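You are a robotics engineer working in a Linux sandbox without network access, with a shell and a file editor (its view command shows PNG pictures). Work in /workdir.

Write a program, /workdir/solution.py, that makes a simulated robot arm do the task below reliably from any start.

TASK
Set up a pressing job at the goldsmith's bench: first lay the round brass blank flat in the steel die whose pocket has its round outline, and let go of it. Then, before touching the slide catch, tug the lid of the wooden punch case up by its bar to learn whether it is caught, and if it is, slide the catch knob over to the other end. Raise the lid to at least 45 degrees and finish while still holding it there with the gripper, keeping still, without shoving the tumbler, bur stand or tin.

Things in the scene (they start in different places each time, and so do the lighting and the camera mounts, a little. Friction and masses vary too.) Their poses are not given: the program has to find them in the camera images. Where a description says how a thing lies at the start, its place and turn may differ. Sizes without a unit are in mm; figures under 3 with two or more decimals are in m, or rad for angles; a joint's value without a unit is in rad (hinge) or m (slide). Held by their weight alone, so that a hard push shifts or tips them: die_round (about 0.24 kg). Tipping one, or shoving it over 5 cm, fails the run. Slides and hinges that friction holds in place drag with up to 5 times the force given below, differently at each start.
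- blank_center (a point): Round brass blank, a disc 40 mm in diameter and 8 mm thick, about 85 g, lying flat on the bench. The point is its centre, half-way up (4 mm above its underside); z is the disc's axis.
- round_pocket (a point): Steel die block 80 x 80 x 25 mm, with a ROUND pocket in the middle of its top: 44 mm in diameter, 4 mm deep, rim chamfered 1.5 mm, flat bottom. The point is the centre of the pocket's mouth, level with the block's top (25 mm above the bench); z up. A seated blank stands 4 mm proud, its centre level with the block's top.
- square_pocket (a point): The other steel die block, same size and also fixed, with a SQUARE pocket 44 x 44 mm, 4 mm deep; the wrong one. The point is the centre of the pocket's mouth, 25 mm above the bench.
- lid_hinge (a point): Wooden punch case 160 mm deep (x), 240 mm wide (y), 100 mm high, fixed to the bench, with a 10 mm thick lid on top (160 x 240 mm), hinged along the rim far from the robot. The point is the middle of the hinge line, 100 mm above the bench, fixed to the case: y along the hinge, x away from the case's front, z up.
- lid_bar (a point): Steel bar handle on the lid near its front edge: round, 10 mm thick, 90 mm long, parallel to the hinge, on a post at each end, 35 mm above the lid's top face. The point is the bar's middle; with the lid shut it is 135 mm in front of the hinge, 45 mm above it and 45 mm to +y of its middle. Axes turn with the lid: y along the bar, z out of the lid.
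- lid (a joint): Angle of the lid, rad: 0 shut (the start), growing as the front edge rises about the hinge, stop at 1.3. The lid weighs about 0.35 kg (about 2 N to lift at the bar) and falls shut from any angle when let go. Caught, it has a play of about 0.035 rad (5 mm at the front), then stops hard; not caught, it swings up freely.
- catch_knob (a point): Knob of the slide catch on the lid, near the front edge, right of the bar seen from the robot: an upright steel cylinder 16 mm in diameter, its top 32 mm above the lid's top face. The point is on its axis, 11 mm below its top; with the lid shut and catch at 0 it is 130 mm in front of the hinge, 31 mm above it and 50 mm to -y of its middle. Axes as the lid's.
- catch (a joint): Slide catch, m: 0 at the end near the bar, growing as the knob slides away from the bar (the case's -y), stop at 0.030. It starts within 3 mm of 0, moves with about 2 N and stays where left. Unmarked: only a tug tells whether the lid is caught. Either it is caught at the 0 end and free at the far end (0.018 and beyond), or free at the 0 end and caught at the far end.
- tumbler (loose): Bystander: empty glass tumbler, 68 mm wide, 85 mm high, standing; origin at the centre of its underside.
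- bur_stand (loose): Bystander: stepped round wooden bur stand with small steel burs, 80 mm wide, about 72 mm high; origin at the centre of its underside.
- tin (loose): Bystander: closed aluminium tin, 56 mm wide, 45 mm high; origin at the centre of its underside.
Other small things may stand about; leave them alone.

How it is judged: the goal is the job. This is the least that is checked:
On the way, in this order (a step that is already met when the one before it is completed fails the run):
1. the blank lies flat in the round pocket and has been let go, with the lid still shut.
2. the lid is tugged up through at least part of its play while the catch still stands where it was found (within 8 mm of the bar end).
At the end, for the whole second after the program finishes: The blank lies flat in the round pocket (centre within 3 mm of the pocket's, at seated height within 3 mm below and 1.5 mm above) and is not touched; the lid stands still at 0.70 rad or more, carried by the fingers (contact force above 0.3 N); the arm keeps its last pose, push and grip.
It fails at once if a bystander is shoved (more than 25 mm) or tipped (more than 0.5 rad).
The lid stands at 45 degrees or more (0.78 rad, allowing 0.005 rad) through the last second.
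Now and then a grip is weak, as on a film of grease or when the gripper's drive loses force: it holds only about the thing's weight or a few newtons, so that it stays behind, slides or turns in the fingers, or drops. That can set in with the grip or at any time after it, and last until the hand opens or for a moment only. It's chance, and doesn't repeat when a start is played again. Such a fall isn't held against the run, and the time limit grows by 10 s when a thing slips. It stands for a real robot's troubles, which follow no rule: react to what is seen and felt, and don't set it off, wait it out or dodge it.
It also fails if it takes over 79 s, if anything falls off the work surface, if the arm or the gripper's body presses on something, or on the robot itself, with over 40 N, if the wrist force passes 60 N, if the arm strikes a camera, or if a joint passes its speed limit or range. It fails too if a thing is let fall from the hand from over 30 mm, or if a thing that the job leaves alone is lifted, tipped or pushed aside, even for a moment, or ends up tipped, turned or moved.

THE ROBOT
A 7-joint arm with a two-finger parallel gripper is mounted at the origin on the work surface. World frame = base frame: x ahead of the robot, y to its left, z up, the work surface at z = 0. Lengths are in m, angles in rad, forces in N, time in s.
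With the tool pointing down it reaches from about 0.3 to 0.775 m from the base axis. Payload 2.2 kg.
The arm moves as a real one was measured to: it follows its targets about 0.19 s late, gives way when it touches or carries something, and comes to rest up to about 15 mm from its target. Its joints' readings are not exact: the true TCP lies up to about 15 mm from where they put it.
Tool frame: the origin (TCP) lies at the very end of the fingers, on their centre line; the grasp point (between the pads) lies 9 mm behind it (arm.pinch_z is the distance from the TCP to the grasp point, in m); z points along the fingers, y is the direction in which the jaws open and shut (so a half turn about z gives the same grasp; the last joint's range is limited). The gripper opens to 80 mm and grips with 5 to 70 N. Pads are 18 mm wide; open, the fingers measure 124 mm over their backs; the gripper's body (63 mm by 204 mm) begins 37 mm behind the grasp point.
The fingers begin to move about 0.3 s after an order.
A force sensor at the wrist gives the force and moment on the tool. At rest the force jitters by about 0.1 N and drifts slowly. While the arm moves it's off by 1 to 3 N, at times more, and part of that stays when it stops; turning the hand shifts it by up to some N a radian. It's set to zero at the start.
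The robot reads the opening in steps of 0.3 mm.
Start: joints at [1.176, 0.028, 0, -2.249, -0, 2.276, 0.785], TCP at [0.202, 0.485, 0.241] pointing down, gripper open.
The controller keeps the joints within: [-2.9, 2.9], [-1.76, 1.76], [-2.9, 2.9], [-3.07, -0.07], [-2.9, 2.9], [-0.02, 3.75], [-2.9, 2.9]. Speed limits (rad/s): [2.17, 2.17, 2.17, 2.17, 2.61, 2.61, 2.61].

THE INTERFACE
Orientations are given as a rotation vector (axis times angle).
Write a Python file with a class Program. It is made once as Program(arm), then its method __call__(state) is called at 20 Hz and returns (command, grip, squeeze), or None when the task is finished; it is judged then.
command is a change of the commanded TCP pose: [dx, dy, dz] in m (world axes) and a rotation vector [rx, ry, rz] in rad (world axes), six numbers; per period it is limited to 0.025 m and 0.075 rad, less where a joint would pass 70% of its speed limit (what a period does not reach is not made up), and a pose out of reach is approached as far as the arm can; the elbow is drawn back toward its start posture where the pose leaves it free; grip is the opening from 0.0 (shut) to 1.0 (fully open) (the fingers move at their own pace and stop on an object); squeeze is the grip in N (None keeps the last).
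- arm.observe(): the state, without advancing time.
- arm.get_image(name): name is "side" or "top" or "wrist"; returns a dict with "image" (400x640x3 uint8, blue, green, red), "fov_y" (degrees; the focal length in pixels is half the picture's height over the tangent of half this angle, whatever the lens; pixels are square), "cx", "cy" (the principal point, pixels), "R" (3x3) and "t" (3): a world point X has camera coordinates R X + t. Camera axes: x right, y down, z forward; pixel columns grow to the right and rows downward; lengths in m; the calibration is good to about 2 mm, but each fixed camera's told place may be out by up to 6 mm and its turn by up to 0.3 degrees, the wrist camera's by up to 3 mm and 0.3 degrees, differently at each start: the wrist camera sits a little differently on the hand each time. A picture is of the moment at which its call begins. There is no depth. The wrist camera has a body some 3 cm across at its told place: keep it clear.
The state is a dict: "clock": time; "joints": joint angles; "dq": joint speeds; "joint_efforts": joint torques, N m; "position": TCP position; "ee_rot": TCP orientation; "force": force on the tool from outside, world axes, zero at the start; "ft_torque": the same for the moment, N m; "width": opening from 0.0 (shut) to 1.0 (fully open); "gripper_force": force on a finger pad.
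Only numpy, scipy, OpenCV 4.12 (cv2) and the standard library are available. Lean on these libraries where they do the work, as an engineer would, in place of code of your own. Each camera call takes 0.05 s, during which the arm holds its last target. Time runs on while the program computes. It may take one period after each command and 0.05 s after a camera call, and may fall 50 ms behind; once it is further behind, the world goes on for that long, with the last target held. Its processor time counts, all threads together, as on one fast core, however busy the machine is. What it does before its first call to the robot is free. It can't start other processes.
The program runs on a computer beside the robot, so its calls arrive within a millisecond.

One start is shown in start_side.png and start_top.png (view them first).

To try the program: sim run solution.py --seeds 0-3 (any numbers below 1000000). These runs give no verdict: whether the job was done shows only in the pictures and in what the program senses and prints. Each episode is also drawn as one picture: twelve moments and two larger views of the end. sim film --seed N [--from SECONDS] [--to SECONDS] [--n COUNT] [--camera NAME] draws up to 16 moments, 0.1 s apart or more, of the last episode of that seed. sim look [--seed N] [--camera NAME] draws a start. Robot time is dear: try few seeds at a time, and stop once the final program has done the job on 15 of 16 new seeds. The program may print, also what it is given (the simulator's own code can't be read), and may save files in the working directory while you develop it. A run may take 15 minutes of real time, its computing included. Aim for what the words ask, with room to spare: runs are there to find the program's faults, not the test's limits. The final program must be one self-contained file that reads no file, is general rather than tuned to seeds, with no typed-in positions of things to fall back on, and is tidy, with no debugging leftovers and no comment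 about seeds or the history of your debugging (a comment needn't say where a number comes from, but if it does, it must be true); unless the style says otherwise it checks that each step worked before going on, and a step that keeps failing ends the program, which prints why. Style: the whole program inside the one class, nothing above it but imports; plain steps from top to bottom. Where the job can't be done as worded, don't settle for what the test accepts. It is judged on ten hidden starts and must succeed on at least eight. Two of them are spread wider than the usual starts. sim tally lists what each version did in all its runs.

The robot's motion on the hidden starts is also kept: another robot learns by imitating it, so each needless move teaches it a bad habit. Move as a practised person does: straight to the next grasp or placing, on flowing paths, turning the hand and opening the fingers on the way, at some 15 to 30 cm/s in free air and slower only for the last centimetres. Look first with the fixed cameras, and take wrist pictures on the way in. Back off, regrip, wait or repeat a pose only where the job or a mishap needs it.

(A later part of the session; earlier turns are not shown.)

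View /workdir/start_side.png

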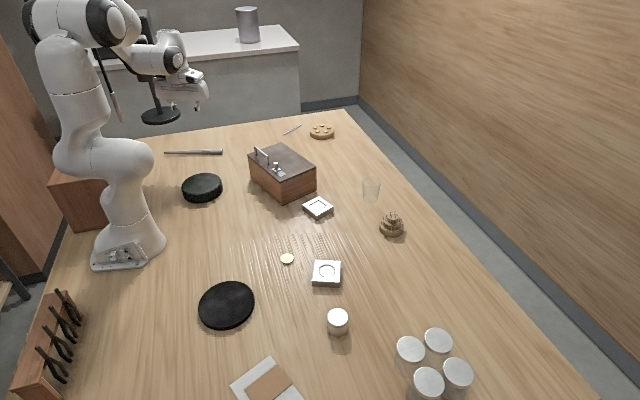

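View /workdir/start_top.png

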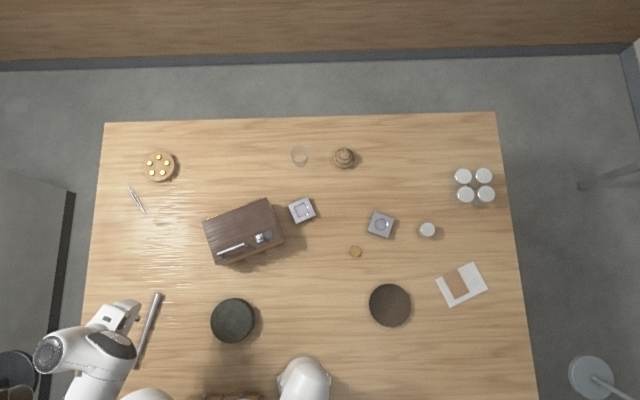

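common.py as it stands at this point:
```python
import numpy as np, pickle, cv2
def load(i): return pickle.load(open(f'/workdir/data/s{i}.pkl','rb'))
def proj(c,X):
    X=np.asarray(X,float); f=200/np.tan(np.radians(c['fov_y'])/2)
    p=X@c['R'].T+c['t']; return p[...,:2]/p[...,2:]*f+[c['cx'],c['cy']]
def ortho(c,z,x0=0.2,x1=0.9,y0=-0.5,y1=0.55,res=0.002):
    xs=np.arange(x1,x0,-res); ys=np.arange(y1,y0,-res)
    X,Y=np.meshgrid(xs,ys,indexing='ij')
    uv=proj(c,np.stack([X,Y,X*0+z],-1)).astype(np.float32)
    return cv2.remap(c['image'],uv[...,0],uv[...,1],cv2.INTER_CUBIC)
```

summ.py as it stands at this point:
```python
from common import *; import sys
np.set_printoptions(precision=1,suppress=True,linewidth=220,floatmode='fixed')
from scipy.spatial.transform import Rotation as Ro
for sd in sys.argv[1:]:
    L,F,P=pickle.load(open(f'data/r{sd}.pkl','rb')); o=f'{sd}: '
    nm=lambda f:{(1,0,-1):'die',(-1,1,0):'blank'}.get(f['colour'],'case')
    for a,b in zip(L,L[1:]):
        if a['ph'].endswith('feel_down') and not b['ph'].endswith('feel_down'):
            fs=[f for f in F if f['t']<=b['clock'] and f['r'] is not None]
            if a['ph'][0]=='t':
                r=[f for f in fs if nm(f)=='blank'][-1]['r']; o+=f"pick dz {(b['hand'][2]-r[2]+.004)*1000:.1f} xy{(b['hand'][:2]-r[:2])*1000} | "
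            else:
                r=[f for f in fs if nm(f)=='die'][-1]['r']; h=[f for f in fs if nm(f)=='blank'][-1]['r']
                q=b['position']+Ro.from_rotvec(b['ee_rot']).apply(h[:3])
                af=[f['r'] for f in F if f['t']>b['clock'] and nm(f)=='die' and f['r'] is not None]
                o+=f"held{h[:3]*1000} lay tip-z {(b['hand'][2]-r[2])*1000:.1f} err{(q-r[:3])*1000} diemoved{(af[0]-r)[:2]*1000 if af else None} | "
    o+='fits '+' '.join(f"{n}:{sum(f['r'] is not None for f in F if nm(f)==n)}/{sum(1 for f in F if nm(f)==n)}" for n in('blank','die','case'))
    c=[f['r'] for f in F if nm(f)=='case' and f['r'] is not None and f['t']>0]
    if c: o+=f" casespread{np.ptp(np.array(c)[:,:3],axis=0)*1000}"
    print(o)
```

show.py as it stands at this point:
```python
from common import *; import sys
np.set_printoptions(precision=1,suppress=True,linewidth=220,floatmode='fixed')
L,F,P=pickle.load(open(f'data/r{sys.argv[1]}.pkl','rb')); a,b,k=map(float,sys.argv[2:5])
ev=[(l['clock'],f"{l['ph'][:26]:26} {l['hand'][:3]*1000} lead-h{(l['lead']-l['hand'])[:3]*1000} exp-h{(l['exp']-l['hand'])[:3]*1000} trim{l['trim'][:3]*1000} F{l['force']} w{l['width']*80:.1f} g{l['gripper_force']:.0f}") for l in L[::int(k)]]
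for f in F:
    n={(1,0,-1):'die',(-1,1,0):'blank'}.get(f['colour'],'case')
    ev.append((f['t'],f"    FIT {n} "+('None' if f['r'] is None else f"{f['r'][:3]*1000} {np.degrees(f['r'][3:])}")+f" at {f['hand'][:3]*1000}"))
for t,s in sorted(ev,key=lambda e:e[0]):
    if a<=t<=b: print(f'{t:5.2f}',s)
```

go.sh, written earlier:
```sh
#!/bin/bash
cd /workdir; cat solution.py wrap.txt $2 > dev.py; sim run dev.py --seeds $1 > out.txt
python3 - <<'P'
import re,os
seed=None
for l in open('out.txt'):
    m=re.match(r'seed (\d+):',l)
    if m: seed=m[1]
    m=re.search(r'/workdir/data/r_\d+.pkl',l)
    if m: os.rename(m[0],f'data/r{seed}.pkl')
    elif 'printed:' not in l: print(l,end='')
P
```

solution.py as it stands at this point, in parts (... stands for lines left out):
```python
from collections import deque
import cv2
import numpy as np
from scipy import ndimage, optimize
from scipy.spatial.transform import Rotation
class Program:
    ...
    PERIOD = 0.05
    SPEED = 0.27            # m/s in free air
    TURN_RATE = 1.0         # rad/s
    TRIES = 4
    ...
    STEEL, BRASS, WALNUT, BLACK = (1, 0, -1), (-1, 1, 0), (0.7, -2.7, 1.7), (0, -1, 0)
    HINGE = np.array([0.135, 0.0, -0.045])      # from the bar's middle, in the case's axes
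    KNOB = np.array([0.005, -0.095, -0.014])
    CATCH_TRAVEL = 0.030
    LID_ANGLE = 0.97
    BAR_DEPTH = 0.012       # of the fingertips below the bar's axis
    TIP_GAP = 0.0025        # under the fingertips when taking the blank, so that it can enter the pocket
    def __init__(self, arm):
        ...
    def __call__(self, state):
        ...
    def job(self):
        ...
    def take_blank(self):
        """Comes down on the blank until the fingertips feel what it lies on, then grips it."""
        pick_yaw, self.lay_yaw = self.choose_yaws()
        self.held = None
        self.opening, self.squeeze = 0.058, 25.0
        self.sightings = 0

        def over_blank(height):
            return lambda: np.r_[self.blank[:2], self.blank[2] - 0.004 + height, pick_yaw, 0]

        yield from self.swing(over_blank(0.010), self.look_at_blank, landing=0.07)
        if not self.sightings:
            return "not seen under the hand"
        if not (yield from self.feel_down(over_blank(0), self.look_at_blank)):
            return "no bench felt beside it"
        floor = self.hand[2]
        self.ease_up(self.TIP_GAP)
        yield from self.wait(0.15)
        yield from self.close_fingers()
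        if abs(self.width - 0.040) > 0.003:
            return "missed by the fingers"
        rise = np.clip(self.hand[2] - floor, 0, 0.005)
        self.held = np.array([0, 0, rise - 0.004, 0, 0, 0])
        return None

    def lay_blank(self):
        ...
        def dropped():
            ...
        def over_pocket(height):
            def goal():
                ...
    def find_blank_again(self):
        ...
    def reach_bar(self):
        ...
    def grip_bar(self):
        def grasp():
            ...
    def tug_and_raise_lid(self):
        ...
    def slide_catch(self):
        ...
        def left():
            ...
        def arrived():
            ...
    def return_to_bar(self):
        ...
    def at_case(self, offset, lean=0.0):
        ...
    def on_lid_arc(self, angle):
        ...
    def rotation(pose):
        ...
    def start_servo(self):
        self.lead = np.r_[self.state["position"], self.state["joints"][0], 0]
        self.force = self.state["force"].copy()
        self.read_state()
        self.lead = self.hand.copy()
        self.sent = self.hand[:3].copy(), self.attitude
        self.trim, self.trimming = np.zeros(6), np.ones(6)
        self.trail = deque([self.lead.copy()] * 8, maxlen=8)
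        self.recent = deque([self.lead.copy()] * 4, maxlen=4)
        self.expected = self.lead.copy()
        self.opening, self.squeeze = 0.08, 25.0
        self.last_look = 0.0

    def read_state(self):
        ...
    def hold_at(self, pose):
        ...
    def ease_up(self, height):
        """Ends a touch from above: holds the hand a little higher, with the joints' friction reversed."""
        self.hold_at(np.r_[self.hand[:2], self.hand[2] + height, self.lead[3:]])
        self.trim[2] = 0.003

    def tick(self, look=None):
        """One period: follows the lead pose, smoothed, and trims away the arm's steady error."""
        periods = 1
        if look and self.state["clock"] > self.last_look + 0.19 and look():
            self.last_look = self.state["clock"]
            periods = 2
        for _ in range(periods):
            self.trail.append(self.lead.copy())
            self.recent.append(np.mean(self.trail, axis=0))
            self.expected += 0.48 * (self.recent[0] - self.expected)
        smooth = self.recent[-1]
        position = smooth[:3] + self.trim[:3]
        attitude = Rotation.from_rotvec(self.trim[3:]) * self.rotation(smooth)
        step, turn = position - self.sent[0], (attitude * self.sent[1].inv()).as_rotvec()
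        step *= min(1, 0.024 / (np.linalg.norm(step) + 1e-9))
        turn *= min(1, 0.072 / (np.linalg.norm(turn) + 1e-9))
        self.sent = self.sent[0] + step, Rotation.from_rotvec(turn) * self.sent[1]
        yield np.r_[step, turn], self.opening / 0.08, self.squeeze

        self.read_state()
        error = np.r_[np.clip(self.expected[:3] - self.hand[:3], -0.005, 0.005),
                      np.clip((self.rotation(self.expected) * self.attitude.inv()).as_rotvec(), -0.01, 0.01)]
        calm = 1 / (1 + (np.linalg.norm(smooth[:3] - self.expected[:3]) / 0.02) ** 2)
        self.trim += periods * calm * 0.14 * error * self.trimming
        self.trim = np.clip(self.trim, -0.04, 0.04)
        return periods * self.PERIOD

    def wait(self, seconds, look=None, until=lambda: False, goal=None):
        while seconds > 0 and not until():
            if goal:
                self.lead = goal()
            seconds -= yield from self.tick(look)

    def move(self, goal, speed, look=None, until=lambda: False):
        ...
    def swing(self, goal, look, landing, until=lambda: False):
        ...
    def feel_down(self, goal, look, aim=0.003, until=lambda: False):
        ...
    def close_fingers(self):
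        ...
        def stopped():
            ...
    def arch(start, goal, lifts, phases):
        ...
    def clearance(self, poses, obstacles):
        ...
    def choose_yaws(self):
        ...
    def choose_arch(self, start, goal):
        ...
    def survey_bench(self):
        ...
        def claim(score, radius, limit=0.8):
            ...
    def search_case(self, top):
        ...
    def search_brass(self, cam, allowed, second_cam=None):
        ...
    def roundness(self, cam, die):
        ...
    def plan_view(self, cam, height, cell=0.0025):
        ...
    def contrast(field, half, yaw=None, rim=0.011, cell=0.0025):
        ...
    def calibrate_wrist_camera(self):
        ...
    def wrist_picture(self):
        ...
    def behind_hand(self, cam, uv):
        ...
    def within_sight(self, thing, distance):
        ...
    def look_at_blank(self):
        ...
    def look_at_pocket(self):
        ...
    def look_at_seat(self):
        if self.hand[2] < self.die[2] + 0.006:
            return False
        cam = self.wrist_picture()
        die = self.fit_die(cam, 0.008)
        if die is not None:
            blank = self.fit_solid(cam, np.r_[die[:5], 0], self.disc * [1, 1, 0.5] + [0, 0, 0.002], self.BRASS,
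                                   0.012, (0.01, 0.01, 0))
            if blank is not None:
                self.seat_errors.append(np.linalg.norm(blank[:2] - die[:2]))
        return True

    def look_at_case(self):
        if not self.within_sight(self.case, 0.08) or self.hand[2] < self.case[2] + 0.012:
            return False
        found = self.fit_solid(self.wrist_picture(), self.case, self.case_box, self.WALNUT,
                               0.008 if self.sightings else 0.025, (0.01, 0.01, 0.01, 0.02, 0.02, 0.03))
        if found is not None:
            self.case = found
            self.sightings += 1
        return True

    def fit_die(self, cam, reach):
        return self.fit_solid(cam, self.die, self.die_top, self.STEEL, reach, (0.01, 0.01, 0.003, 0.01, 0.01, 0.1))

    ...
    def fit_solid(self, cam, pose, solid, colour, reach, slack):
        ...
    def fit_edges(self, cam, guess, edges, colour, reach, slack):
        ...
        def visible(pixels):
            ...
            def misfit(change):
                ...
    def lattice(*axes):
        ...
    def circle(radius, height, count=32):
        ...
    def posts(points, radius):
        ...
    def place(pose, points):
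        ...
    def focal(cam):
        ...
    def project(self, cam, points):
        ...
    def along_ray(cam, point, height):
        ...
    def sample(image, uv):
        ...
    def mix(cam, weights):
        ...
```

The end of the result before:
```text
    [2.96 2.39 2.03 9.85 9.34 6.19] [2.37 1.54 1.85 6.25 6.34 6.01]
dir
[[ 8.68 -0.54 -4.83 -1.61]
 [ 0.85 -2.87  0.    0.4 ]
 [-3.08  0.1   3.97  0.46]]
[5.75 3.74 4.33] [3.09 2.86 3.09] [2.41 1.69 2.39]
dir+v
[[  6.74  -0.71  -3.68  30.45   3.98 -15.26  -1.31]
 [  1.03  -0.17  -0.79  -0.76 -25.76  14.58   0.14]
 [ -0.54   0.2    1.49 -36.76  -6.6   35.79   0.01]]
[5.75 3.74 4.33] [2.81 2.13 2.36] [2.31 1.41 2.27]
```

```bash
cd /workdir; cat > t11.py <<'E'
from common import *; from solution import Program; import sys
np.set_printoptions(precision=1,suppress=True,linewidth=220,floatmode='fixed')
p=Program(None)
for sd in sys.argv[1:]:
    L,F,P=pickle.load(open(f'data/r{sd}.pkl','rb'))
    tz=[b['hand'][2] for a,b in zip(L,L[1:]) if a['ph']=='lay_blank/feel_down' and b['ph']!=a['ph']]; print(sd,'touch',np.array(tz)*1000)
    fs=[f for f in F if f['colour']==p.STEEL and f['t']>0]
    for f in fs[:10]+fs[-2:]:
        p.held=f['held']; g=f['pose'].copy(); g[3:5]=0; o=''
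        for sl in (0,.003,.02):
            r=p.fit_solid(f['cam'],g,p.die_top,p.STEEL,f['reach'],(.01,.01,.003,sl,sl,.1)); o+=' | '+('None' if r is None else f'{r[:3]*1000}{np.degrees(r[3:5])}')
        print('%.2f'%f['t'],round(f['hand'][2]*1000),o)
E
python3 t11.py 2 3 4
```

```text
2 touch [29.7]
6.69 95  | [609.2 -12.1  30.8][0.0 0.0] | [609.4 -12.0  31.1][-1.9  1.3] | [609.4 -11.9  31.2][-1.9  1.6]
6.89 84  | [610.3 -12.5  28.0][0.0 0.0] | [610.2 -12.7  28.3][-2.7  0.0] | [610.2 -12.6  28.4][-2.8  0.1]
7.09 67  | [610.2 -13.0  27.4][0.0 0.0] | [610.2 -13.0  27.4][-0.0 -0.0] | [610.1 -13.1  27.6][-0.7 -0.2]
7.29 53  | [609.8 -12.9  27.8][0.0 0.0] | [609.8 -12.9  27.8][-0.0 -0.0] | [609.8 -12.9  27.9][-0.2 -0.4]
7.49 42  | [609.6 -12.7  28.4][0.0 0.0] | [609.6 -12.8  28.7][-1.2 -0.0] | [609.4 -12.8  29.2][-1.9 -0.8]
7.69 36  | [609.4 -12.6  28.6][0.0 0.0] | [609.4 -12.6  28.6][-0.0 -0.0] | [609.4 -12.6  28.6][-0.1 -0.2]
9.09 36  | [619.2 -12.7  29.0][0.0 0.0] | [619.2 -12.7  29.0][-0.0  0.0] | [619.3 -12.8  29.1][-0.5 -0.0]
9.29 59  | [619.5 -13.7  28.9][0.0 0.0] | [619.6 -13.8  29.1][-1.2 -0.0] | [619.6 -13.9  29.4][-3.6 -0.8]
9.09 36  | [619.2 -12.7  29.0][0.0 0.0] | [619.2 -12.7  29.0][-0.0  0.0] | [619.3 -12.8  29.1][-0.5 -0.0]
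9.29 59  | [619.5 -13.7  28.9][0.0 0.0] | [619.6 -13.8  29.1][-1.2 -0.0] | [619.6 -13.9  29.4][-3.6 -0.8]
3 touch [30.4]
6.58 106  | [ 626.5 -272.9   28.2][0.0 0.0] | [ 626.7 -272.4   28.9][-5.7  0.1] | [ 627.1 -272.6   29.5][-3.6  4.4]
6.78 115  | [ 625.5 -273.3   33.0][0.0 0.0] | [ 626.4 -273.4   28.8][-6.7 -0.0] | [ 626.4 -273.4   28.8][-7.1 -0.1]
6.97 93  | [ 627.0 -273.1   28.5][0.0 0.0] | [ 626.8 -273.3   29.4][-5.5 -0.1] | [ 626.8 -273.2   29.5][-5.2 -0.2]
7.17 67  | [ 627.4 -273.0   28.3][0.0 0.0] | [ 627.4 -273.0   28.3][-0.0 -0.0] | [ 627.3 -273.0   28.5][-0.4 -0.2]
7.38 51  | [ 627.4 -272.5   28.9][0.0 0.0] | [ 627.4 -272.5   28.9][-0.0  0.0] | [ 627.4 -272.5   28.9][-0.1 -0.0]
7.58 42  | [ 627.5 -272.2   29.1][0.0 0.0] | [ 627.5 -272.2   29.2][-0.0  0.0] | [ 627.5 -272.3   30.0][-2.1  0.2]
7.78 38  | [ 627.5 -272.1   29.3][0.0 0.0] | [ 627.5 -272.1   29.3][-0.0  0.0] | [ 627.5 -272.2   29.4][-0.8  0.5]
7.97 37  | [ 627.4 -272.1   29.3][0.0 0.0] | [ 627.5 -272.1   29.3][-0.0  0.0] | [ 627.5 -272.2   28.9][-0.0  0.7]
8.18 36  | [ 627.5 -272.2   29.2][0.0 0.0] | [ 627.5 -272.2   29.2][0.0 0.0] | [ 627.5 -272.3   28.7][0.0 1.0]
8.38 36  | [ 627.5 -272.2   29.3][0.0 0.0] | [ 627.5 -272.2   29.3][-0.0  0.0] | [ 627.5 -272.3   28.3][0.1 1.5]
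10.62 35  | [ 627.7 -272.1   29.3][0.0 0.0] | [ 627.7 -272.2   29.9][-1.3  0.0] | [ 627.7 -272.1   30.3][-1.8 -0.3]
10.82 47  | [ 627.5 -272.3   30.3][0.0 0.0] | [ 627.5 -272.5   30.4][-3.1 -0.0] | [ 627.5 -272.3   31.2][-1.8 -2.1]
4 touch [29.9]
6.46 108  | [607.2 -42.3  29.2][0.0 0.0] | [607.2 -42.3  29.2][-0.0 -0.0] | [607.4 -42.2  28.6][-0.2 -0.5]
6.66 94  | [607.6 -42.5  30.1][0.0 0.0] | [607.6 -42.5  30.2][-0.0 -0.0] | [607.7 -42.5  30.0][-0.3 -0.2]
6.86 73  | [607.6 -42.3  30.9][0.0 0.0] | [607.6 -42.3  31.0][-0.0  0.0] | [607.5 -42.3  31.2][-0.5  0.5]
7.06 57  | [607.3 -42.1  31.3][0.0 0.0] | [607.3 -42.1  31.2][-0.1 -0.0] | [607.3 -42.1  31.2][-0.7  0.1]
7.26 45  | [607.1 -41.8  31.5][0.0 0.0] | [607.1 -41.8  31.4][-0.0  0.0] | [607.1 -41.9  31.6][-0.1  0.2]
7.46 40  | [607.1 -41.8  30.8][0.0 0.0] | [607.1 -41.8  30.7][-0.0 -0.0] | [607.1 -41.9  30.9][-0.6 -0.1]
7.66 39  | [607.2 -41.9  30.9][0.0 0.0] | [607.2 -41.9  30.9][-0.1 -0.0] | [607.2 -41.9  30.8][-0.5 -0.4]
7.86 39  | [607.2 -41.9  31.1][0.0 0.0] | [607.3 -41.9  31.1][-0.1 -0.0] | [607.3 -41.9  30.6][-0.9 -0.5]
8.06 38  | [607.2 -41.8  30.8][0.0 0.0] | [607.2 -41.8  30.8][-0.1 -0.0] | [607.2 -41.9  30.7][-0.9 -0.1]
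9.41 37  | [608.3 -42.2  30.3][0.0 0.0] | [608.3 -42.2  30.3][-0.1 -0.0] | [608.2 -42.3  30.4][-0.5 -0.1]
9.41 37  | [608.3 -42.2  30.3][0.0 0.0] | [608.3 -42.2  30.3][-0.1 -0.0] | [608.2 -42.3  30.4][-0.5 -0.1]
9.61 56  | [608.3 -43.0  30.3][0.0 0.0] | [608.3 -43.0  30.3][-0.1 -0.0] | [608.3 -43.0  30.4][-0.3 -0.0]
```

```bash
cd /workdir; python3 - <<'E'
s=open('solution.py').read()
def R(a,b,n=1):
    global s
    assert s.count(a)>=1,a
    s=s.replace(a,b)
R("(0.01, 0.01, 0.003, 0.01, 0.01, 0.1))","(0.01, 0.01, 0.003, 0, 0, 0.1))")
R("np.r_[die[:5], 0], self.disc","die, self.disc")
R("""        found = self.fit_solid(self.wrist_picture(), self.case, self.case_box""","""        level = self.case * [1, 1, 1, 0, 0, 1]
        found = self.fit_solid(self.wrist_picture(), level, self.case_box""")
R("""        rise = np.clip(self.hand[2] - floor, 0, 0.005)
        self.held = np.array([0, 0, rise - 0.004, 0, 0, 0])
""","""        ahead = self.attitude.inv().apply(self.blank[:3] - self.hand[:3])[0]
        rise = np.clip(self.hand[2] - floor, 0, 0.005)
        self.held = np.array([ahead, 0, rise - 0.004, 0, 0, 0])
""")
R("""        self.trim[2] = 0.003
""","""        self.heading = np.array([0.0, 0.0, 1.0])
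""")
R("""        self.expected = self.lead.copy()
""","""        self.expected = self.lead.copy()
        self.heading = np.zeros(3)
""")
R("""        for _ in range(periods):
            self.trail""","""        before = self.recent[-1]
        for _ in range(periods):
            self.trail""")
R("""        position = smooth[:3] + self.trim[:3]
""","""        self.heading += (smooth - before)[:3] / 0.003
        self.heading /= max(1, np.linalg.norm(self.heading))
        position = smooth[:3] + self.trim[:3] + self.friction_lag(smooth)
""")
R("""    def wait(self""","""    def friction_lag(self, pose):
        \"\"\"How far joint friction holds the hand back, given which way it last moved.\"\"\"
        outward = np.r_[pose[:2], 0] / np.hypot(*pose[:2])
        out, up = self.heading @ outward, self.heading[2]
        return (0.007 * out - 0.004 * up) * outward + [0, 0, 0.0035 * up - 0.0025 * out]

    def wait(self""")
R("calm * 0.14 *","calm * 0.12 *")
open('solution.py','w').write(s)
E
./go.sh 5-6; python3 summ.py 5 6; python3 show.py 5 3.8 40 3 | cut -c1-190
```

```text
seed 5: ran (26.03 s, 0.28 s of it while the program computed)
  peaks (forces smoothed over 0.04 s; joint_speed as a share of its limit): {'wrist_N': 14.53, 'joint_speed': 0.5}
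    Lid: caught.
    Done: the blank is seated and the lid is held open.
    seat [1.6 1.2]
seed 6: ran (23.39 s, 0.14 s of it while the program computed)
  peaks (forces smoothed over 0.04 s; joint_speed as a share of its limit): {'wrist_N': 15.12, 'joint_speed': 0.52}
    Lid: caught.
    Done: the blank is seated and the lid is held open.
    seat [1.1 1.3]
seed 5 drawn, picture: /workdir/pics/film_33_5.png
seed 6 drawn, picture: /workdir/pics/film_33_6.png
2 run
5: pick dz 1.3 xy[0.4 0.5] | held[-0.3 -0.2 -1.1] lay tip-z -0.1 err[-0.5  0.2  1.0] diemoved[-1.7  1.0] | fits blank:17/19 die:16/16 case:6/6 casespread[1.6 1.8 1.6]
6: pick dz 1.8 xy[0.9 1.4] | held[ 2.5  0.3 -1.3] lay tip-z -2.3 err[ 1.6 -0.1 -0.9] diemoved[0.1 0.0] | fits blank:13/16 die:12/12 case:5/5 casespread[1.1 2.9 2.1]
 3.98 take_blank/feel_down       [ 466.4 -247.0   39.2] lead-h[ 10.7 -20.5 -30.4] exp-h[  6.2  -9.0 -11.5] trim[-0.7  1.5 -1.7] F[ 0.6 -0.1  0.4] w58.1 g0
 3.98     FIT blank [ 476.6 -266.3    6.7] [0.0 0.0 0.0] at [ 466.4 -247.0   39.2]
 4.18 take_blank/feel_down       [ 473.2 -261.7   22.3] lead-h[  3.3  -4.6 -14.6] exp-h[ 3.4 -4.4 -7.2] trim[-0.1  1.3 -2.3] F[ 0.4 -0.5  0.1] w58.1 g0
 4.18     FIT blank [ 476.2 -265.6    7.8] [0.0 0.0 0.0] at [ 473.2 -261.7   22.3]
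 4.38 take_blank/feel_down       [ 475.8 -266.6    9.4] lead-h[ 0.4  1.1 -6.7] exp-h[ 1.0 -0.1 -0.3] trim[ 0.5  1.1 -1.9] F[ 0.3 -0.6  0.3] w58.1 g0
 4.38     FIT blank [ 476.0 -265.5    7.3] [0.0 0.0 0.0] at [ 475.8 -266.6    9.4]
 4.58 take_blank/wait            [ 476.5 -265.0    4.6] lead-h[0.0 0.0 2.5] exp-h[0.0 0.0 2.5] trim[ 0.7  0.5 -0.4] F[-3.6  1.0  4.6] w58.1 g2
 4.73 take_blank/close_fingers/w [ 476.6 -265.1    4.9] lead-h[-0.2  0.0  2.2] exp-h[-0.2  0.0  2.2] trim[0.6 0.5 0.5] F[0.1 0.0 0.3] w58.1 g0
 4.88 take_blank/close_fingers/w [ 477.2 -264.7    5.8] lead-h[-0.7 -0.3  1.3] exp-h[-0.7 -0.3  1.3] trim[0.4 0.5 1.0] F[-0.2  0.1 -0.2] w58.1 g0
 5.03 take_blank/close_fingers/w [ 477.1 -264.3    6.7] lead-h[-0.7 -0.7  0.4] exp-h[-0.7 -0.7  0.4] trim[0.2 0.2 1.3] F[-0.0  0.1  0.1] w58.1 g0
 5.18 take_blank/close_fingers/w [ 476.7 -264.5    7.3] lead-h[-0.3 -0.5 -0.2] exp-h[-0.3 -0.5 -0.2] trim[0.0 0.0 1.3] F[ 0.1 -0.2  0.4] w47.3 g0
 5.33 take_blank/close_fingers/w [ 476.4 -264.7    7.5] lead-h[ 0.1 -0.3 -0.4] exp-h[ 0.1 -0.3 -0.4] trim[ 0.0 -0.1  1.1] F[ 0.1 -0.2 -0.3] w38.7 g25
 5.48 lay_blank/swing            [ 476.3 -264.8    7.5] lead-h[ 4.6  0.8 39.8] exp-h[ 0.1 -0.3 -0.4] trim[ 0.1 -0.2  1.0] F[ 0.2 -0.4 -0.6] w38.7 g25
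 5.63 lay_blank/swing            [ 476.8 -265.5    9.3] lead-h[19.4  5.2 75.1] exp-h[0.1 0.6 4.1] trim[ 0.1 -0.2  1.0] F[-0.5 -0.4 -1.6] w38.7 g25
 5.78 lay_blank/swing            [ 482.4 -267.1   20.9] lead-h[42.6 13.6 90.4] exp-h[-1.9  3.1 12.0] trim[-0.1 -0.0  1.2] F[-0.0 -0.3 -1.1] w38.7 g25
 5.93 lay_blank/swing            [ 491.3 -265.1   46.9] lead-h[70.1 20.2 67.9] exp-h[ 0.2  3.7 17.3] trim[-0.3  0.1  1.5] F[-1.4 -0.3 -1.2] w38.7 g25
 6.08 lay_blank/swing            [ 509.9 -260.6   82.8] lead-h[74.6 21.2 14.9] exp-h[ 3.2  4.3 10.1] trim[-0.6  0.2  1.7] F[-0.3 -0.5 -0.1] w38.7 g25
 6.23 lay_blank/swing            [ 537.6 -252.6  109.8] lead-h[ 57.4  15.6 -32.1] exp-h[ 4.4  3.1 -3.2] trim[-0.9  0.3  1.5] F[-0.5 -0.4  0.3] w38.7 g25
 6.28     FIT blank [ 0.4  0.5 -1.1] [0.0 0.0 0.0] at [ 547.0 -249.1  114.6]
 6.28     FIT die [ 601.9 -236.4   31.2] [0.0 0.0 0.1] at [ 547.0 -249.1  114.6]
 6.43 lay_blank/swing            [ 571.5 -240.4  114.0] lead-h[ 28.7   3.3 -51.5] exp-h[  4.5  -1.1 -15.4] trim[-1.4  0.1  0.8] F[0.5 0.3 0.2] w38.7 g25
 6.48     FIT blank None at [ 577.4 -238.5  109.2]
 6.48     FIT die [ 602.5 -236.6   30.3] [ 0.0  0.0 -0.1] at [ 577.4 -238.5  109.2]
 6.63 lay_blank/swing            [ 589.1 -235.0   87.6] lead-h[ 12.8  -2.0 -41.3] exp-h[ 4.0 -2.7 -9.2] trim[-1.4 -0.6 -0.1] F[ 0.7  0.2 -0.9] w38.7 g25
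 6.68     FIT blank None at [ 591.1 -234.5   80.4]
 6.68     FIT die [ 603.1 -236.5   29.8] [0.0 0.0 0.2] at [ 591.1 -234.5   80.4]
 6.83 lay_blank/feel_down        [ 594.9 -234.2   62.2] lead-h[  7.6  -2.6 -21.8] exp-h[ 4.4 -2.7 -0.9] trim[-0.6 -1.4  0.3] F[ 0.2 -0.5 -1.6] w38.7 g25
 6.88     FIT blank [ 0.1 -0.9 -1.1] [0.0 0.0 0.0] at [ 595.8 -234.4   57.9]
 6.88     FIT die [ 603.2 -236.1   30.0] [0.0 0.0 0.2] at [ 595.8 -234.4   57.9]
 7.03 lay_blank/feel_down        [ 598.0 -235.5   48.1] lead-h[  6.1  -0.9 -10.2] exp-h[ 3.5 -1.5  0.2] trim[ 0.6 -2.1  1.4] F[ 0.1 -0.4 -1.3] w38.7 g25
 7.08     FIT blank [ 0.1 -0.6 -1.1] [0.0 0.0 0.0] at [ 598.7 -235.9   45.8]
 7.08     FIT die [ 603.2 -235.8   30.2] [0.0 0.0 0.2] at [ 598.7 -235.9   45.8]
 7.23 lay_blank/feel_down        [ 600.7 -237.0   41.0] lead-h[ 3.1  1.0 -2.9] exp-h[ 2.0  0.3 -0.0] trim[ 1.6 -2.2  2.1] F[-0.2 -0.4 -1.1] w38.7 g25
 7.28     FIT blank [-0.1 -0.6 -1.1] [0.0 0.0 0.0] at [ 601.4 -237.2   40.1]
 7.28     FIT die [ 603.2 -235.7   30.3] [0.0 0.0 0.2] at [ 601.4 -237.2   40.1]
 7.43 lay_blank/feel_down        [ 603.7 -237.4   38.8] lead-h[ 0.1  1.7 -0.7] exp-h[-0.1  1.0 -0.4] trim[ 1.8 -1.8  2.3] F[-0.0 -0.4 -0.7] w38.7 g25
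 7.48     FIT blank [-0.2 -0.3 -1.1] [0.0 0.0 0.0] at [ 604.2 -237.4   38.8]
 7.48     FIT die [ 603.2 -235.7   30.1] [0.0 0.0 0.1] at [ 604.2 -237.4   38.8]
 7.63 lay_blank/feel_down        [ 605.3 -236.9   38.8] lead-h[-1.8  1.4 -0.8] exp-h[-1.4  0.9 -0.7] trim[ 1.2 -1.4  2.0] F[-0.1 -0.2 -0.7] w38.7 g25
 7.68     FIT blank [-0.1  0.2 -1.1] [0.0 0.0 0.0] at [ 605.4 -236.8   38.8]
 7.68     FIT die [ 603.2 -235.8   30.0] [0.0 0.0 0.1] at [ 605.4 -236.8   38.8]
 7.83 lay_blank/feel_down        [ 605.8 -236.6   38.7] lead-h[-2.8  0.9 -0.8] exp-h[-2.1  0.8 -0.6] trim[ 0.4 -1.0  1.7] F[-0.2 -0.2 -0.7] w38.7 g25
 7.88     FIT blank [-0.1  0.4 -1.1] [0.0 0.0 0.0] at [ 605.8 -236.5   38.7]
 7.88     FIT die [ 603.2 -235.8   29.9] [0.0 0.0 0.1] at [ 605.8 -236.5   38.7]
 8.03 lay_blank/feel_down        [ 605.9 -236.6   38.6] lead-h[-3.1  0.9 -0.8] exp-h[-2.5  0.9 -0.6] trim[-0.7 -0.6  1.4] F[-0.3 -0.2 -0.9] w38.7 g25
 8.08     FIT blank [-0.1  0.4 -1.1] [0.0 0.0 0.0] at [ 605.9 -236.6   38.5]
 8.08     FIT die [ 603.2 -235.8   29.9] [0.0 0.0 0.1] at [ 605.9 -236.6   38.5]
 8.23 lay_blank/feel_down        [ 605.8 -236.8   38.3] lead-h[-3.0  1.2 -0.5] exp-h[-2.7  1.2 -0.5] trim[-2.0 -0.1  1.2] F[-0.1 -0.2 -0.9] w38.7 g25
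 8.28     FIT blank [-0.1  0.3 -1.1] [0.0 0.0 0.0] at [ 605.6 -236.8   38.2]
 8.28     FIT die [ 603.2 -235.8   29.9] [0.0 0.0 0.1] at [ 605.6 -236.8   38.2]
 8.43 lay_blank/feel_down        [ 604.8 -236.6   37.2] lead-h[-1.9  1.1  0.7] exp-h[-1.9  1.0  0.6] trim[-3.0  0.4  1.3] F[ 0.1 -0.2 -0.5] w38.7 g25
 8.48     FIT blank [-0.3 -0.2 -1.1] [0.0 0.0 0.0] at [ 604.5 -236.5   36.8]
 8.48     FIT die [ 603.2 -235.7   30.0] [0.0 0.0 0.1] at [ 604.5 -236.5   36.8]
 8.63 lay_blank/feel_down        [ 603.8 -236.2   36.0] lead-h[-0.4  0.8 -1.9] exp-h[-1.0  0.6  1.8] trim[-3.6  0.8  2.0] F[ 0.2 -0.1 -0.9] w38.7 g25
 8.78 lay_blank/feel_down        [ 603.6 -235.9   35.6] lead-h[-0.2  0.5 -5.3] exp-h[-0.7  0.3  1.7] trim[-3.9  0.9  2.7] F[ 0.1 -0.1 -0.5] w38.7 g25
 8.93 lay_blank/feel_down        [ 603.7 -235.6   35.5] lead-h[-0.3  0.2 -8.9] exp-h[-0.5  0.1  0.0] trim[-4.1  1.0  3.2] F[-0.0 -0.3 -0.5] w38.7 g25
 9.08 lay_blank/feel_down        [ 603.5 -235.4   34.8] lead-h[ -0.0  -0.1 -12.0] exp-h[-0.1 -0.1 -2.5] trim[-4.2  1.0  3.0] F[-0.2 -0.2 -0.3] w38.7 g25
 9.23 lay_blank/feel_down        [ 603.0 -235.2   32.2] lead-h[  0.4  -0.2 -13.1] exp-h[ 0.4 -0.2 -3.6] trim[-4.1  0.9  2.3] F[-0.1 -0.2 -0.3] w38.7 g25
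 9.38 lay_blank/wait             [ 603.2 -235.3   29.9] lead-h[-0.3  0.1  1.0] exp-h[-0.3  0.1  1.0] trim[-4.0  0.9  1.8] F[-2.4  0.8  6.5] w38.7 g30
 9.53 lay_blank/wait             [ 602.1 -235.1   30.3] lead-h[ 0.8 -0.1  0.6] exp-h[ 0.8 -0.1  0.6] trim[-4.0  0.9  2.1] F[ 0.4 -0.7 -0.7] w38.7 g25
 9.68 lay_blank/wait             [ 600.3 -234.6   31.2] lead-h[ 2.6 -0.7 -0.3] exp-h[ 2.6 -0.7 -0.3] trim[-3.2  0.7  2.1] F[ 0.4 -0.6 -0.5] w38.7 g25
 9.83 lay_blank/wait             [ 600.1 -234.4   32.1] lead-h[ 2.8 -0.8 -1.2] exp-h[ 2.8 -0.8 -1.2] trim[-2.2  0.4  1.8] F[-0.1 -0.2  0.4] w44.8 g0
 9.98 lay_blank/move             [ 600.5 -234.3   32.9] lead-h[ 2.4 -0.9 17.5] exp-h[ 2.4 -0.9 -2.0] trim[-1.3  0.1  1.1] F[ 0.1 -0.2  0.1] w56.6 g0
10.13 lay_blank/move             [ 601.0 -234.3   33.9] lead-h[ 1.9 -0.9 36.0] exp-h[ 1.9 -0.9  0.1] trim[-0.6 -0.2  0.5] F[ 0.3  0.1 -0.2] w57.8 g0
10.23     FIT die [ 601.5 -234.7   29.8] [0.0 0.0 0.3] at [ 602.2 -234.8   36.8]
10.23     FIT blank [ 599.9 -235.0   29.8] [0.0 0.0 0.3] at [ 602.2 -234.8   36.8]
10.33 lay_blank/move             [ 604.8 -235.7   42.8] lead-h[-1.9  0.5 53.1] exp-h[-1.9  0.5  5.6] trim[-0.7 -0.2  0.5] F[-0.1 -0.2  0.2] w58.1 g0
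10.43     FIT die [ 600.9 -234.7   32.4] [0.0 0.0 0.4] at [ 606.9 -236.4   51.1]
10.43     FIT blank [ 600.0 -233.9   32.4] [0.0 0.0 0.4] at [ 606.9 -236.4   51.1]
10.53 reach_bar/swing            [ 608.0 -236.7   63.0] lead-h[-7.2  9.2 53.2] exp-h[-5.1  1.5  9.0] trim[-1.5 -0.0  1.0] F[ 0.2 -0.0 -0.0] w58.1 g0
10.68 reach_bar/swing            [ 608.8 -236.7   83.2] lead-h[-17.8  43.9  51.4] exp-h[-6.0  2.0  6.6] trim[-2.2  0.2  1.3] F[-0.4 -0.1 -0.4] w58.1 g0
10.83 reach_bar/swing            [ 607.1 -232.1  103.3] lead-h[-26.3  75.9  45.3] exp-h[-6.5  5.2  4.2] trim[-2.8  0.4  1.1] F[ 0.1 -0.8 -0.0] w58.1 g0
10.98 reach_bar/swing            [ 602.8 -216.5  120.4] lead-h[-32.4  97.5  40.3] exp-h[-7.8  9.8  4.0] trim[-3.1  0.5  1.0] F[-0.1 -0.9  0.8] w58.1 g0
11.13 reach_bar/swing            [ 596.5 -186.5  134.8] lead-h[-36.6 105.1  36.6] exp-h[-10.5  11.9   5.6] trim[-3.3  0.5  1.0] F[ 0.1 -0.6  0.3] w58.1 g0
11.28 reach_bar/swing            [ 588.3 -146.6  148.1] lead-h[-39.0 103.1  33.0] exp-h[-12.5   8.2   5.7] trim[-3.5  0.4  1.1] F[-0.7  0.7 -0.8] w58.1 g0
11.43 reach_bar/swing            [ 578.0 -105.8  160.3] lead-h[-39.3 100.5  29.5] exp-h[-12.5   4.7   5.1] trim[-3.7  0.2  1.1] F[-0.8 -0.3  0.9] w58.1 g0
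11.58 reach_bar/swing            [566.3 -67.2 171.1] lead-h[-38.4 100.1  26.3] exp-h[-11.4   3.8   4.6] trim[-3.9 -0.0  1.2] F[ 0.6  0.5 -0.1] w58.1 g0
11.73 reach_bar/swing            [554.5 -29.1 180.6] lead-h[-37.3 100.6  23.1] exp-h[-10.2   3.7   4.3] trim[-4.1 -0.2  1.2] F[-0.3 -0.5 -0.3] w58.1 g0
11.88 reach_bar/swing            [542.8   9.3 189.1] lead-h[-36.5 100.8  19.7] exp-h[-9.3  3.5  3.9] trim[-4.4 -0.4  1.3] F[ 0.0 -1.2  0.6] w58.1 g0
12.03 reach_bar/swing            [531.2  48.0 196.5] lead-h[-35.8 101.0  15.6] exp-h[-8.4  3.2  3.5] trim[-4.6 -0.6  1.4] F[-0.2 -0.7  0.9] w58.1 g0
12.18 reach_bar/swing            [519.6  86.7 202.7] lead-h[-35.0 101.3  10.2] exp-h[-7.5  3.1  3.0] trim[-4.7 -0.8  1.4] F[ 0.3 -1.2  1.1] w58.1 g0
12.33 reach_bar/swing            [507.9 125.5 207.4] lead-h[-33.6  99.3   2.7] exp-h[-6.7  3.0  2.4] trim[-4.9 -1.1  1.5] F[-1.0  0.3  1.0] w58.1 g0
12.48 reach_bar/swing            [496.0 164.5 209.9] lead-h[-29.6  88.5  -6.5] exp-h[-5.6  2.8  1.7] trim[-5.0 -1.3  1.5] F[ 0.3 -0.0  0.0] w58.1 g0
12.63 reach_bar/swing            [482.3 201.2 210.2] lead-h[-21.4  71.4 -17.3] exp-h[-2.2  2.8  0.4] trim[-5.0 -1.5  1.6] F[ 0.2 -0.6 -0.2] w58.1 g0
12.68     FIT case [461.4 293.1 148.7] [-1.1 -0.6 31.4] at [477.6 212.3 210.1]
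12.83 reach_bar/swing            [464.3 239.5 207.8] lead-h[ -2.6  52.4 -29.4] exp-h[ 4.4  5.2 -4.4] trim[-4.5 -2.0  1.5] F[-0.1  0.1  0.0] w58.1 g0
12.88     FIT case [463.0 293.2 150.3] [-1.2 -0.2 31.3] at [461.1 246.2 206.2]
13.03 grip_bar/move              [454.9 264.4 198.7] lead-h[  8.1  28.8 -33.4] exp-h[ 7.7  7.9 -7.2] trim[-3.7 -1.9  0.9] F[-1.1 -0.5  0.1] w58.1 g0
13.08     FIT case [462.9 293.8 149.8] [-1.0 -0.7 31.3] at [454.3 269.2 195.6]
13.23 grip_bar/move              [454.7 282.1 184.1] lead-h[  8.2  11.5 -38.8] exp-h[ 7.1  5.5 -6.1] trim[-2.4 -1.1  0.0] F[-0.9 -0.0 -0.4] w58.1 g0
13.28     FIT case [462.7 294.3 149.6] [-1.0 -0.9 31.3] at [455.4 285.1 180.0]
13.43 grip_bar/wait              [457.9 290.0 166.6] lead-h[  4.8   4.4 -29.0] exp-h[ 4.7  2.8 -3.9] trim[-1.0 -0.5 -0.1] F[-0.2 -0.3  0.3] w51.8 g0
13.48     FIT case [462.4 294.9 149.4] [-1.0 -0.9 31.4] at [458.7 290.4 162.2]
13.63 grip_bar/wait              [460.4 290.4 149.0] lead-h[  2.1   4.5 -11.6] exp-h[ 2.5  3.2 -1.8] trim[-0.0  0.5  0.3] F[-0.4 -0.6 -0.5] w36.7 g0
13.78 grip_bar/close_fingers/wai [461.3 291.1 139.7] lead-h[ 1.1  3.8 -2.2] exp-h[1.4 3.0 0.4] trim[0.5 1.4 0.9] F[-0.0 -0.6 -0.0] w36.0 g0
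13.93 grip_bar/close_fingers/wai [462.1 292.9 136.0] lead-h[0.3 2.0 1.5] exp-h[0.5 1.7 2.0] trim[0.8 2.2 1.7] F[ 0.2 -0.6  0.0] w36.0 g0
14.08 grip_bar/close_fingers/wai [463.1 294.7 136.5] lead-h[-0.6  0.2  0.9] exp-h[-0.6  0.1  1.0] trim[0.8 2.4 2.3] F[-0.3 -0.7 -0.1] w33.9 g0
14.23 grip_bar/close_fingers/wai [463.9 295.8 137.2] lead-h[-1.5 -0.9  0.3] exp-h[-1.5 -0.9  0.3] trim[0.3 2.1 2.5] F[ 0.1 -0.3  0.3] w20.4 g0
14.38 grip_bar/close_fingers/wai [462.4 294.8 137.3] lead-h[-0.0  0.1  0.1] exp-h[-0.0  0.1  0.1] trim[0.1 2.0 2.6] F[-2.5 -1.6 -1.1] w9.3 g30
14.53 tug_and_raise_lid          [462.4 294.8 137.0] lead-h[1.0 0.7 3.8] exp-h[0.1 0.1 0.4] trim[0.1 2.0 2.7] F[-4.1 -2.3  3.9] w9.3 g30
14.68 tug_and_raise_lid          [462.4 294.7 137.1] lead-h[2.5 1.6 8.7] exp-h[0.1 0.2 0.7] trim[0.1 2.0 2.7] F[-3.9 -1.8  2.9] w9.3 g30
14.83 tug_and_raise_lid          [462.4 294.7 137.2] lead-h[ 4.1  2.6 13.5] exp-h[0.6 0.5 2.5] trim[0.1 2.0 2.7] F[-2.9 -1.3  0.1] w9.3 g30
14.98 tug_and_raise_lid          [462.4 294.8 137.3] lead-h[ 5.9  3.7 18.3] exp-h[1.7 1.2 6.1] trim[0.1 2.0 2.7] F[-2.3 -1.0 -2.9] w9.3 g30
15.13 tug_and_raise_lid          [462.8 295.0 138.5] lead-h[ 7.6  4.7 21.7] exp-h[2.9 1.9 9.6] trim[0.1 2.0 2.7] F[-2.0 -1.1 -3.6] w9.3 g30
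15.28 slide_catch/wait           [463.8 295.4 142.2] lead-h[-1.3 -0.5 -4.7] exp-h[-1.3 -0.5 -4.7] trim[0.1 2.0 2.7] F[  4.5   3.0 -21.3] w9.3 g30
15.43 slide_catch/wait           [463.5 295.2 141.4] lead-h[-1.1 -0.3 -4.0] exp-h[-1.1 -0.3 -4.0] trim[0.1 2.0 2.7] F[-1.8 -1.4 -2.6] w9.3 g30
15.58 slide_catch/wait           [463.2 295.0 140.3] lead-h[-0.8 -0.2 -2.8] exp-h[-0.8 -0.2 -2.8] trim[0.1 2.0 2.7] F[-2.2 -1.2 -2.8] w9.3 g30
15.73 slide_catch/move           [465.6 296.0 141.2] lead-h[ 1.1 -7.2 -4.4] exp-h[-3.2 -1.1 -3.8] trim[0.1 2.0 2.7] F[-0.1 -0.5 -0.3] w20.1 g0
15.88 slide_catch/move           [468.0 296.5 143.5] lead-h[ 11.8 -26.0  -8.6] exp-h[-5.3 -2.0 -6.1] trim[-1.6  1.5  1.0] F[-0.4 -0.1  0.2] w33.7 g0
16.03 slide_catch/move           [470.5 294.1 143.6] lead-h[ 22.3 -41.8 -10.6] exp-h[-4.4 -4.3 -6.7] trim[-2.9  1.0 -0.3] F[-0.5  0.2  0.2] w36.0 g0
16.18 slide_catch/move           [475.3 284.4 142.0] lead-h[ 27.8 -46.7 -10.6] exp-h[-1.2 -5.9 -6.3] trim[-3.6  0.7 -1.1] F[-0.5 -0.2 -0.3] w36.0 g0
16.33 slide_catch/wait           [484.2 268.0 141.0] lead-h[ 19.0 -30.3  -9.5] exp-h[ 1.8 -6.1 -7.0] trim[-4.0  0.6 -1.7] F[-0.4 -0.5  0.3] w36.0 g0
16.48 slide_catch/wait           [493.9 249.8 139.5] lead-h[  9.2 -12.1  -8.0] exp-h[ 2.0 -1.9 -7.0] trim[-4.2  0.8 -2.7] F[ 0.6 -1.1  0.3] w36.0 g0
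16.63 slide_catch/wait           [499.4 238.3 137.3] lead-h[ 3.7 -0.6 -5.9] exp-h[ 2.1  1.8 -5.6] trim[-4.1  1.9 -4.2] F[-0.3 -1.0  0.1] w36.0 g0
16.78 slide_catch/wait           [500.2 236.1 135.4] lead-h[ 2.9  1.6 -4.0] exp-h[ 2.7  1.9 -3.9] trim[-3.4  2.9 -5.8] F[-0.5 -0.4  0.2] w36.0 g0
16.93 slide_catch/wait           [500.0 236.2 133.8] lead-h[ 3.1  1.5 -2.4] exp-h[ 3.1  1.6 -2.4] trim[-2.4  3.5 -6.8] F[-0.3 -0.6  0.6] w33.9 g0
17.08 slide_catch/wait           [500.3 236.4 132.5] lead-h[ 2.8  1.3 -1.1] exp-h[ 2.8  1.3 -1.1] trim[-1.3  4.0 -7.3] F[-0.4 -0.7  0.3] w20.4 g0
17.23 slide_catch/move           [501.2 237.0 131.8] lead-h[ 4.5 -3.6 -0.4] exp-h[ 1.9  0.7 -0.4] trim[-0.8  4.3 -7.5] F[-0.2 -0.6  0.2] w7.5 g0
17.38 slide_catch/move           [502.2 237.7 131.4] lead-h[  7.4 -10.7   0.0] exp-h[ 1.2 -0.4  0.0] trim[-0.8  4.3 -7.5] F[-0.3 -0.3  0.2] w6.0 g0
17.53 slide_catch/move           [503.1 237.3 131.3] lead-h[ 10.5 -16.6   0.2] exp-h[ 1.8 -2.4  0.2] trim[-0.8  4.3 -7.5] F[-0.4 -0.2 -0.2] w6.0 g0
17.68 slide_catch/move           [505.2 233.8 131.4] lead-h[ 12.3 -19.6   0.0] exp-h[ 2.6 -3.7  0.0] trim[-0.8  4.3 -7.5] F[-0.7 -0.4 -0.4] w6.0 g0
17.83 slide_catch/move           [508.6 228.4 131.6] lead-h[ 12.7 -20.5  -0.2] exp-h[ 2.9 -4.4 -0.2] trim[-0.8  4.3 -7.5] F[-1.1  1.1 -0.4] w6.0 g1
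17.98 slide_catch/move           [510.5 225.2 131.7] lead-h[ 14.7 -23.7  -0.2] exp-h[ 4.8 -7.5 -0.2] trim[-0.8  4.3 -7.5] F[-2.0  1.7  0.0] w6.0 g1
18.13 slide_catch/move           [513.1 220.8 131.7] lead-h[ 16.0 -25.8  -0.2] exp-h[ 6.1 -9.6 -0.2] trim[-0.8  4.3 -7.5] F[-2.7  1.2  0.8] w6.0 g1
18.28 slide_catch/move           [517.0 214.3 131.7] lead-h[ 16.0 -25.6  -0.2] exp-h[ 6.2 -9.4 -0.2] trim[-0.8  4.3 -7.5] F[-3.1  1.1  0.9] w6.0 g1
18.43 slide_catch/move           [521.1 207.3 131.7] lead-h[ 15.8 -25.1  -0.2] exp-h[ 6.0 -8.9 -0.2] trim[-0.8  4.3 -7.5] F[-2.8  0.9  1.5] w6.0 g1
18.58 slide_catch/move           [522.9 204.6 131.7] lead-h[ 18.0 -28.8  -0.2] exp-h[  8.1 -12.6  -0.2] trim[-0.8  4.3 -7.5] F[-7.7  3.6  4.1] w6.0 g4
18.73 slide_catch/wait           [522.9 204.3 131.8] lead-h[ 18.2 -28.9  -0.3] exp-h[ 12.0 -18.7  -0.3] trim[-0.8  4.3 -7.5] F[-8.6  6.3  3.0] w6.0 g5
18.88 slide_catch/wait           [523.0 204.1 131.8] lead-h[ 18.1 -28.7  -0.4] exp-h[ 15.3 -24.0  -0.4] trim[-0.8  4.3 -7.5] F[-10.0   8.1   3.2] w6.0 g7
19.03 slide_catch/wait           [523.0 204.0 131.8] lead-h[ 18.1 -28.6  -0.4] exp-h[ 17.3 -27.3  -0.4] trim[-0.8  4.3 -7.5] F[-10.7   9.0   3.4] w6.0 g7
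19.18 slide_catch/wait           [523.0 204.0 131.8] lead-h[ 18.1 -28.6  -0.4] exp-h[ 18.0 -28.4  -0.4] trim[-0.8  4.3 -7.5] F[-11.0   9.0   3.5] w6.0 g7
19.33 slide_catch/wait           [523.0 204.0 131.8] lead-h[-19.9  33.7  -0.4] exp-h[-19.9  33.7  -0.4] trim[-0.8  4.3 -7.5] F[-11.0   8.8   3.4] w6.0 g7
19.48 slide_catch/wait           [522.4 205.4 131.7] lead-h[-19.3  32.3  -0.3] exp-h[-19.3  32.3  -0.3] trim[-2.6  6.1 -7.6] F[-1.3 -1.0  0.4] w6.0 g1
19.63 slide_catch/wait           [515.3 222.5 131.3] lead-h[-12.1  15.2   0.2] exp-h[-12.1  15.2   0.2] trim[-4.4  7.9 -7.6] F[ 0.3  0.2 -0.7] w6.0 g0
19.78 slide_catch/wait           [504.2 246.4 131.2] lead-h[-1.1 -8.6  0.2] exp-h[-1.1 -8.6  0.2] trim[-5.6  7.5 -7.5] F[-0.1  1.1 -0.2] w16.8 g0
19.93 grip_bar/move              [502.7 250.5 131.1] lead-h[-8.2 -0.6  1.6] exp-h[  0.5 -12.8   0.3] trim[-5.4  5.8 -7.4] F[ 0.1 -0.8  0.3] w31.4 g0
20.08 grip_bar/move              [501.6 248.8 129.7] lead-h[-15.8  13.3   4.3] exp-h[ 0.2 -9.2  1.9] trim[-5.1  4.1 -7.0] F[-0.2 -0.7  0.0] w35.7 g0
20.23 grip_bar/move              [499.2 249.3 128.2] lead-h[-22.1  24.9   7.1] exp-h[-1.7 -3.6  4.1] trim[-5.0  2.9 -6.2] F[ 0.2 -1.0 -0.1] w36.0 g0
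20.38 grip_bar/move              [494.3 256.3 128.2] lead-h[-25.9  30.1   8.4] exp-h[-4.2 -0.4  5.2] trim[-5.2  2.0 -5.4] F[ 0.5 -1.0 -0.1] w36.0 g0
20.53 grip_bar/move              [486.0 268.9 129.9] lead-h[-23.5  26.0   7.6] exp-h[-4.3 -1.0  4.7] trim[-5.4  1.2 -4.5] F[-0.1 -0.8  0.1] w36.0 g0
20.68 grip_bar/wait              [476.6 281.9 132.3] lead-h[-14.2  13.0   5.2] exp-h[-3.4 -2.1  3.6] trim[-5.6  0.2 -3.9] F[-0.4 -0.6 -0.2] w36.0 g0
20.83 grip_bar/close_fingers/wai [468.8 291.7 134.5] lead-h[-6.4  3.2  3.0] exp-h[-2.1 -2.8  2.3] trim[-5.7 -1.1 -3.2] F[-0.5 -0.2  0.3] w36.0 g0
20.98 grip_bar/close_fingers/wai [464.4 296.1 136.0] lead-h[-1.9 -1.2  1.5] exp-h[-1.1 -2.5  1.3] trim[-5.8 -2.5 -2.7] F[-0.1 -0.2  0.3] w36.0 g0
21.13 grip_bar/close_fingers/wai [463.0 296.0 136.8] lead-h[-0.6 -1.2  0.6] exp-h[-0.4 -1.3  0.6] trim[-5.9 -3.3 -2.4] F[ 0.1 -0.9  0.3] w36.0 g0
21.28 grip_bar/close_fingers/wai [462.2 295.5 137.3] lead-h[ 0.2 -0.6  0.2] exp-h[ 0.2 -0.6  0.2] trim[-5.9 -3.6 -2.3] F[ 0.2 -0.7  0.4] w25.1 g0
21.43 grip_bar/close_fingers/wai [461.9 294.9 137.5] lead-h[ 0.6 -0.0 -0.1] exp-h[ 0.6 -0.0 -0.1] trim[-5.7 -3.7 -2.3] F[ 0.1 -0.6  0.2] w10.6 g0
21.58 tug_and_raise_lid          [462.1 295.1 137.6] lead-h[0.7 0.1 1.6] exp-h[ 0.3 -0.2 -0.1] trim[-5.6 -3.8 -2.4] F[ 0.7  0.8 -1.1] w9.3 g30
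21.73 tug_and_raise_lid          [462.1 295.0 137.6] lead-h[2.2 1.0 6.6] exp-h[ 0.3 -0.1 -0.0] trim[-5.6 -3.8 -2.4] F[ 0.7  0.9 -0.9] w9.3 g30
21.88 tug_and_raise_lid          [462.1 295.1 137.6] lead-h[ 3.8  2.0 11.5] exp-h[0.7 0.1 1.3] trim[-5.6 -3.8 -2.4] F[ 1.1  1.0 -2.3] w9.3 g30
22.03 tug_and_raise_lid          [462.2 295.1 137.6] lead-h[ 5.6  3.1 16.3] exp-h[1.6 0.6 4.3] trim[-5.6 -3.8 -2.4] F[ 1.7  1.5 -4.1] w9.3 g30
22.18 tug_and_raise_lid          [462.4 295.2 138.5] lead-h[ 7.2  4.1 20.2] exp-h[2.7 1.4 8.0] trim[-5.6 -3.8 -2.4] F[ 1.5  1.3 -4.5] w9.3 g30
22.33 tug_and_raise_lid          [463.4 295.6 141.9] lead-h[ 8.3  5.0 21.5] exp-h[3.4 2.0 9.5] trim[-5.6 -3.8 -2.4] F[ 1.1  1.5 -5.1] w9.3 g30
22.48 tug_and_raise_lid          [465.0 296.2 146.8] lead-h[ 9.0  5.7 21.2] exp-h[3.7 2.5 9.4] trim[-5.6 -3.8 -2.4] F[ 1.9  1.7 -6.5] w9.3 g30
22.63 tug_and_raise_lid          [466.8 297.0 152.0] lead-h[16.3 10.5 31.5] exp-h[3.8 2.9 8.9] trim[-5.6 -3.8 -2.4] F[ 2.6  1.9 -7.3] w9.3 g30
22.78 tug_and_raise_lid          [469.4 298.2 158.6] lead-h[24.6 15.9 38.9] exp-h[4.4 3.6 8.7] trim[-5.6 -3.8 -2.4] F[ 3.5  2.6 -8.2] w9.3 g30
22.93 tug_and_raise_lid          [473.6 300.2 167.6] lead-h[32.9 21.5 42.0] exp-h[6.1 5.2 9.5] trim[-5.6 -3.8 -2.4] F[ 2.3  1.9 -8.7] w9.3 g30
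23.08 tug_and_raise_lid          [480.4 303.6 179.8] lead-h[39.7 26.5 39.8] exp-h[ 8.5  7.5 10.2] trim[-5.6 -3.8 -2.4] F[ 2.5  1.0 -8.3] w9.3 g30
23.23 tug_and_raise_lid          [490.0 308.5 193.4] lead-h[44.8 30.5 33.8] exp-h[10.4  9.5  9.3] trim[-5.6 -3.8 -2.4] F[-1.0 -0.8 -6.4] w9.3 g30
23.38 tug_and_raise_lid/wait     [501.1 314.5 205.8] lead-h[40.2 28.5 23.9] exp-h[12.2 11.4  7.8] trim[-5.6 -3.8 -2.4] F[-0.5 -1.2 -4.7] w9.3 g30
23.53 tug_and_raise_lid/wait     [513.2 321.1 216.5] lead-h[28.0 21.8 13.3] exp-h[13.2 12.8  5.7] trim[-5.6 -3.8 -2.4] F[-2.5 -1.7 -5.8] w9.3 g30
23.68 tug_and_raise_lid/wait     [524.5 327.5 224.2] lead-h[16.8 15.5  5.6] exp-h[11.5 12.3  3.2] trim[-5.6 -3.8 -2.4] F[-2.9 -2.6 -2.5] w9.3 g30
23.83 tug_and_raise_lid/wait     [532.2 331.9 228.4] lead-h[ 9.0 11.0  1.3] exp-h[ 8.1 10.5  0.9] trim[-5.6 -3.8 -2.4] F[-2.3 -2.7 -0.2] w9.3 g30
23.98 tug_and_raise_lid/wait     [535.7 334.0 230.1] lead-h[ 5.6  9.0 -0.4] exp-h[ 5.4  8.9 -0.4] trim[-5.6 -3.8 -2.4] F[-3.1 -2.9  0.4] w9.3 g30
24.13 tug_and_raise_lid/wait     [536.6 334.5 230.5] lead-h[ 4.7  8.5 -0.8] exp-h[ 4.7  8.5 -0.8] trim[-5.6 -3.8 -2.4] F[-3.3 -3.1  0.2] w9.3 g30
24.28 tug_and_raise_lid/wait     [536.6 334.5 230.5] lead-h[ 4.6  8.5 -0.8] exp-h[ 4.6  8.5 -0.8] trim[-5.6 -3.8 -2.4] F[-3.0 -2.9  0.4] w9.3 g30
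24.43 tug_and_raise_lid/wait     [536.6 334.5 230.5] lead-h[ 4.7  8.5 -0.8] exp-h[ 4.7  8.5 -0.8] trim[-5.6 -3.8 -2.4] F[-3.1 -2.8  0.2] w9.3 g30
24.58                            [536.6 334.5 230.5] lead-h[ 4.7  8.4 -0.8] exp-h[ 4.7  8.4 -0.8] trim[-5.6 -3.8 -2.4] F[-3.3 -3.1  0.1] w9.3 g30
```

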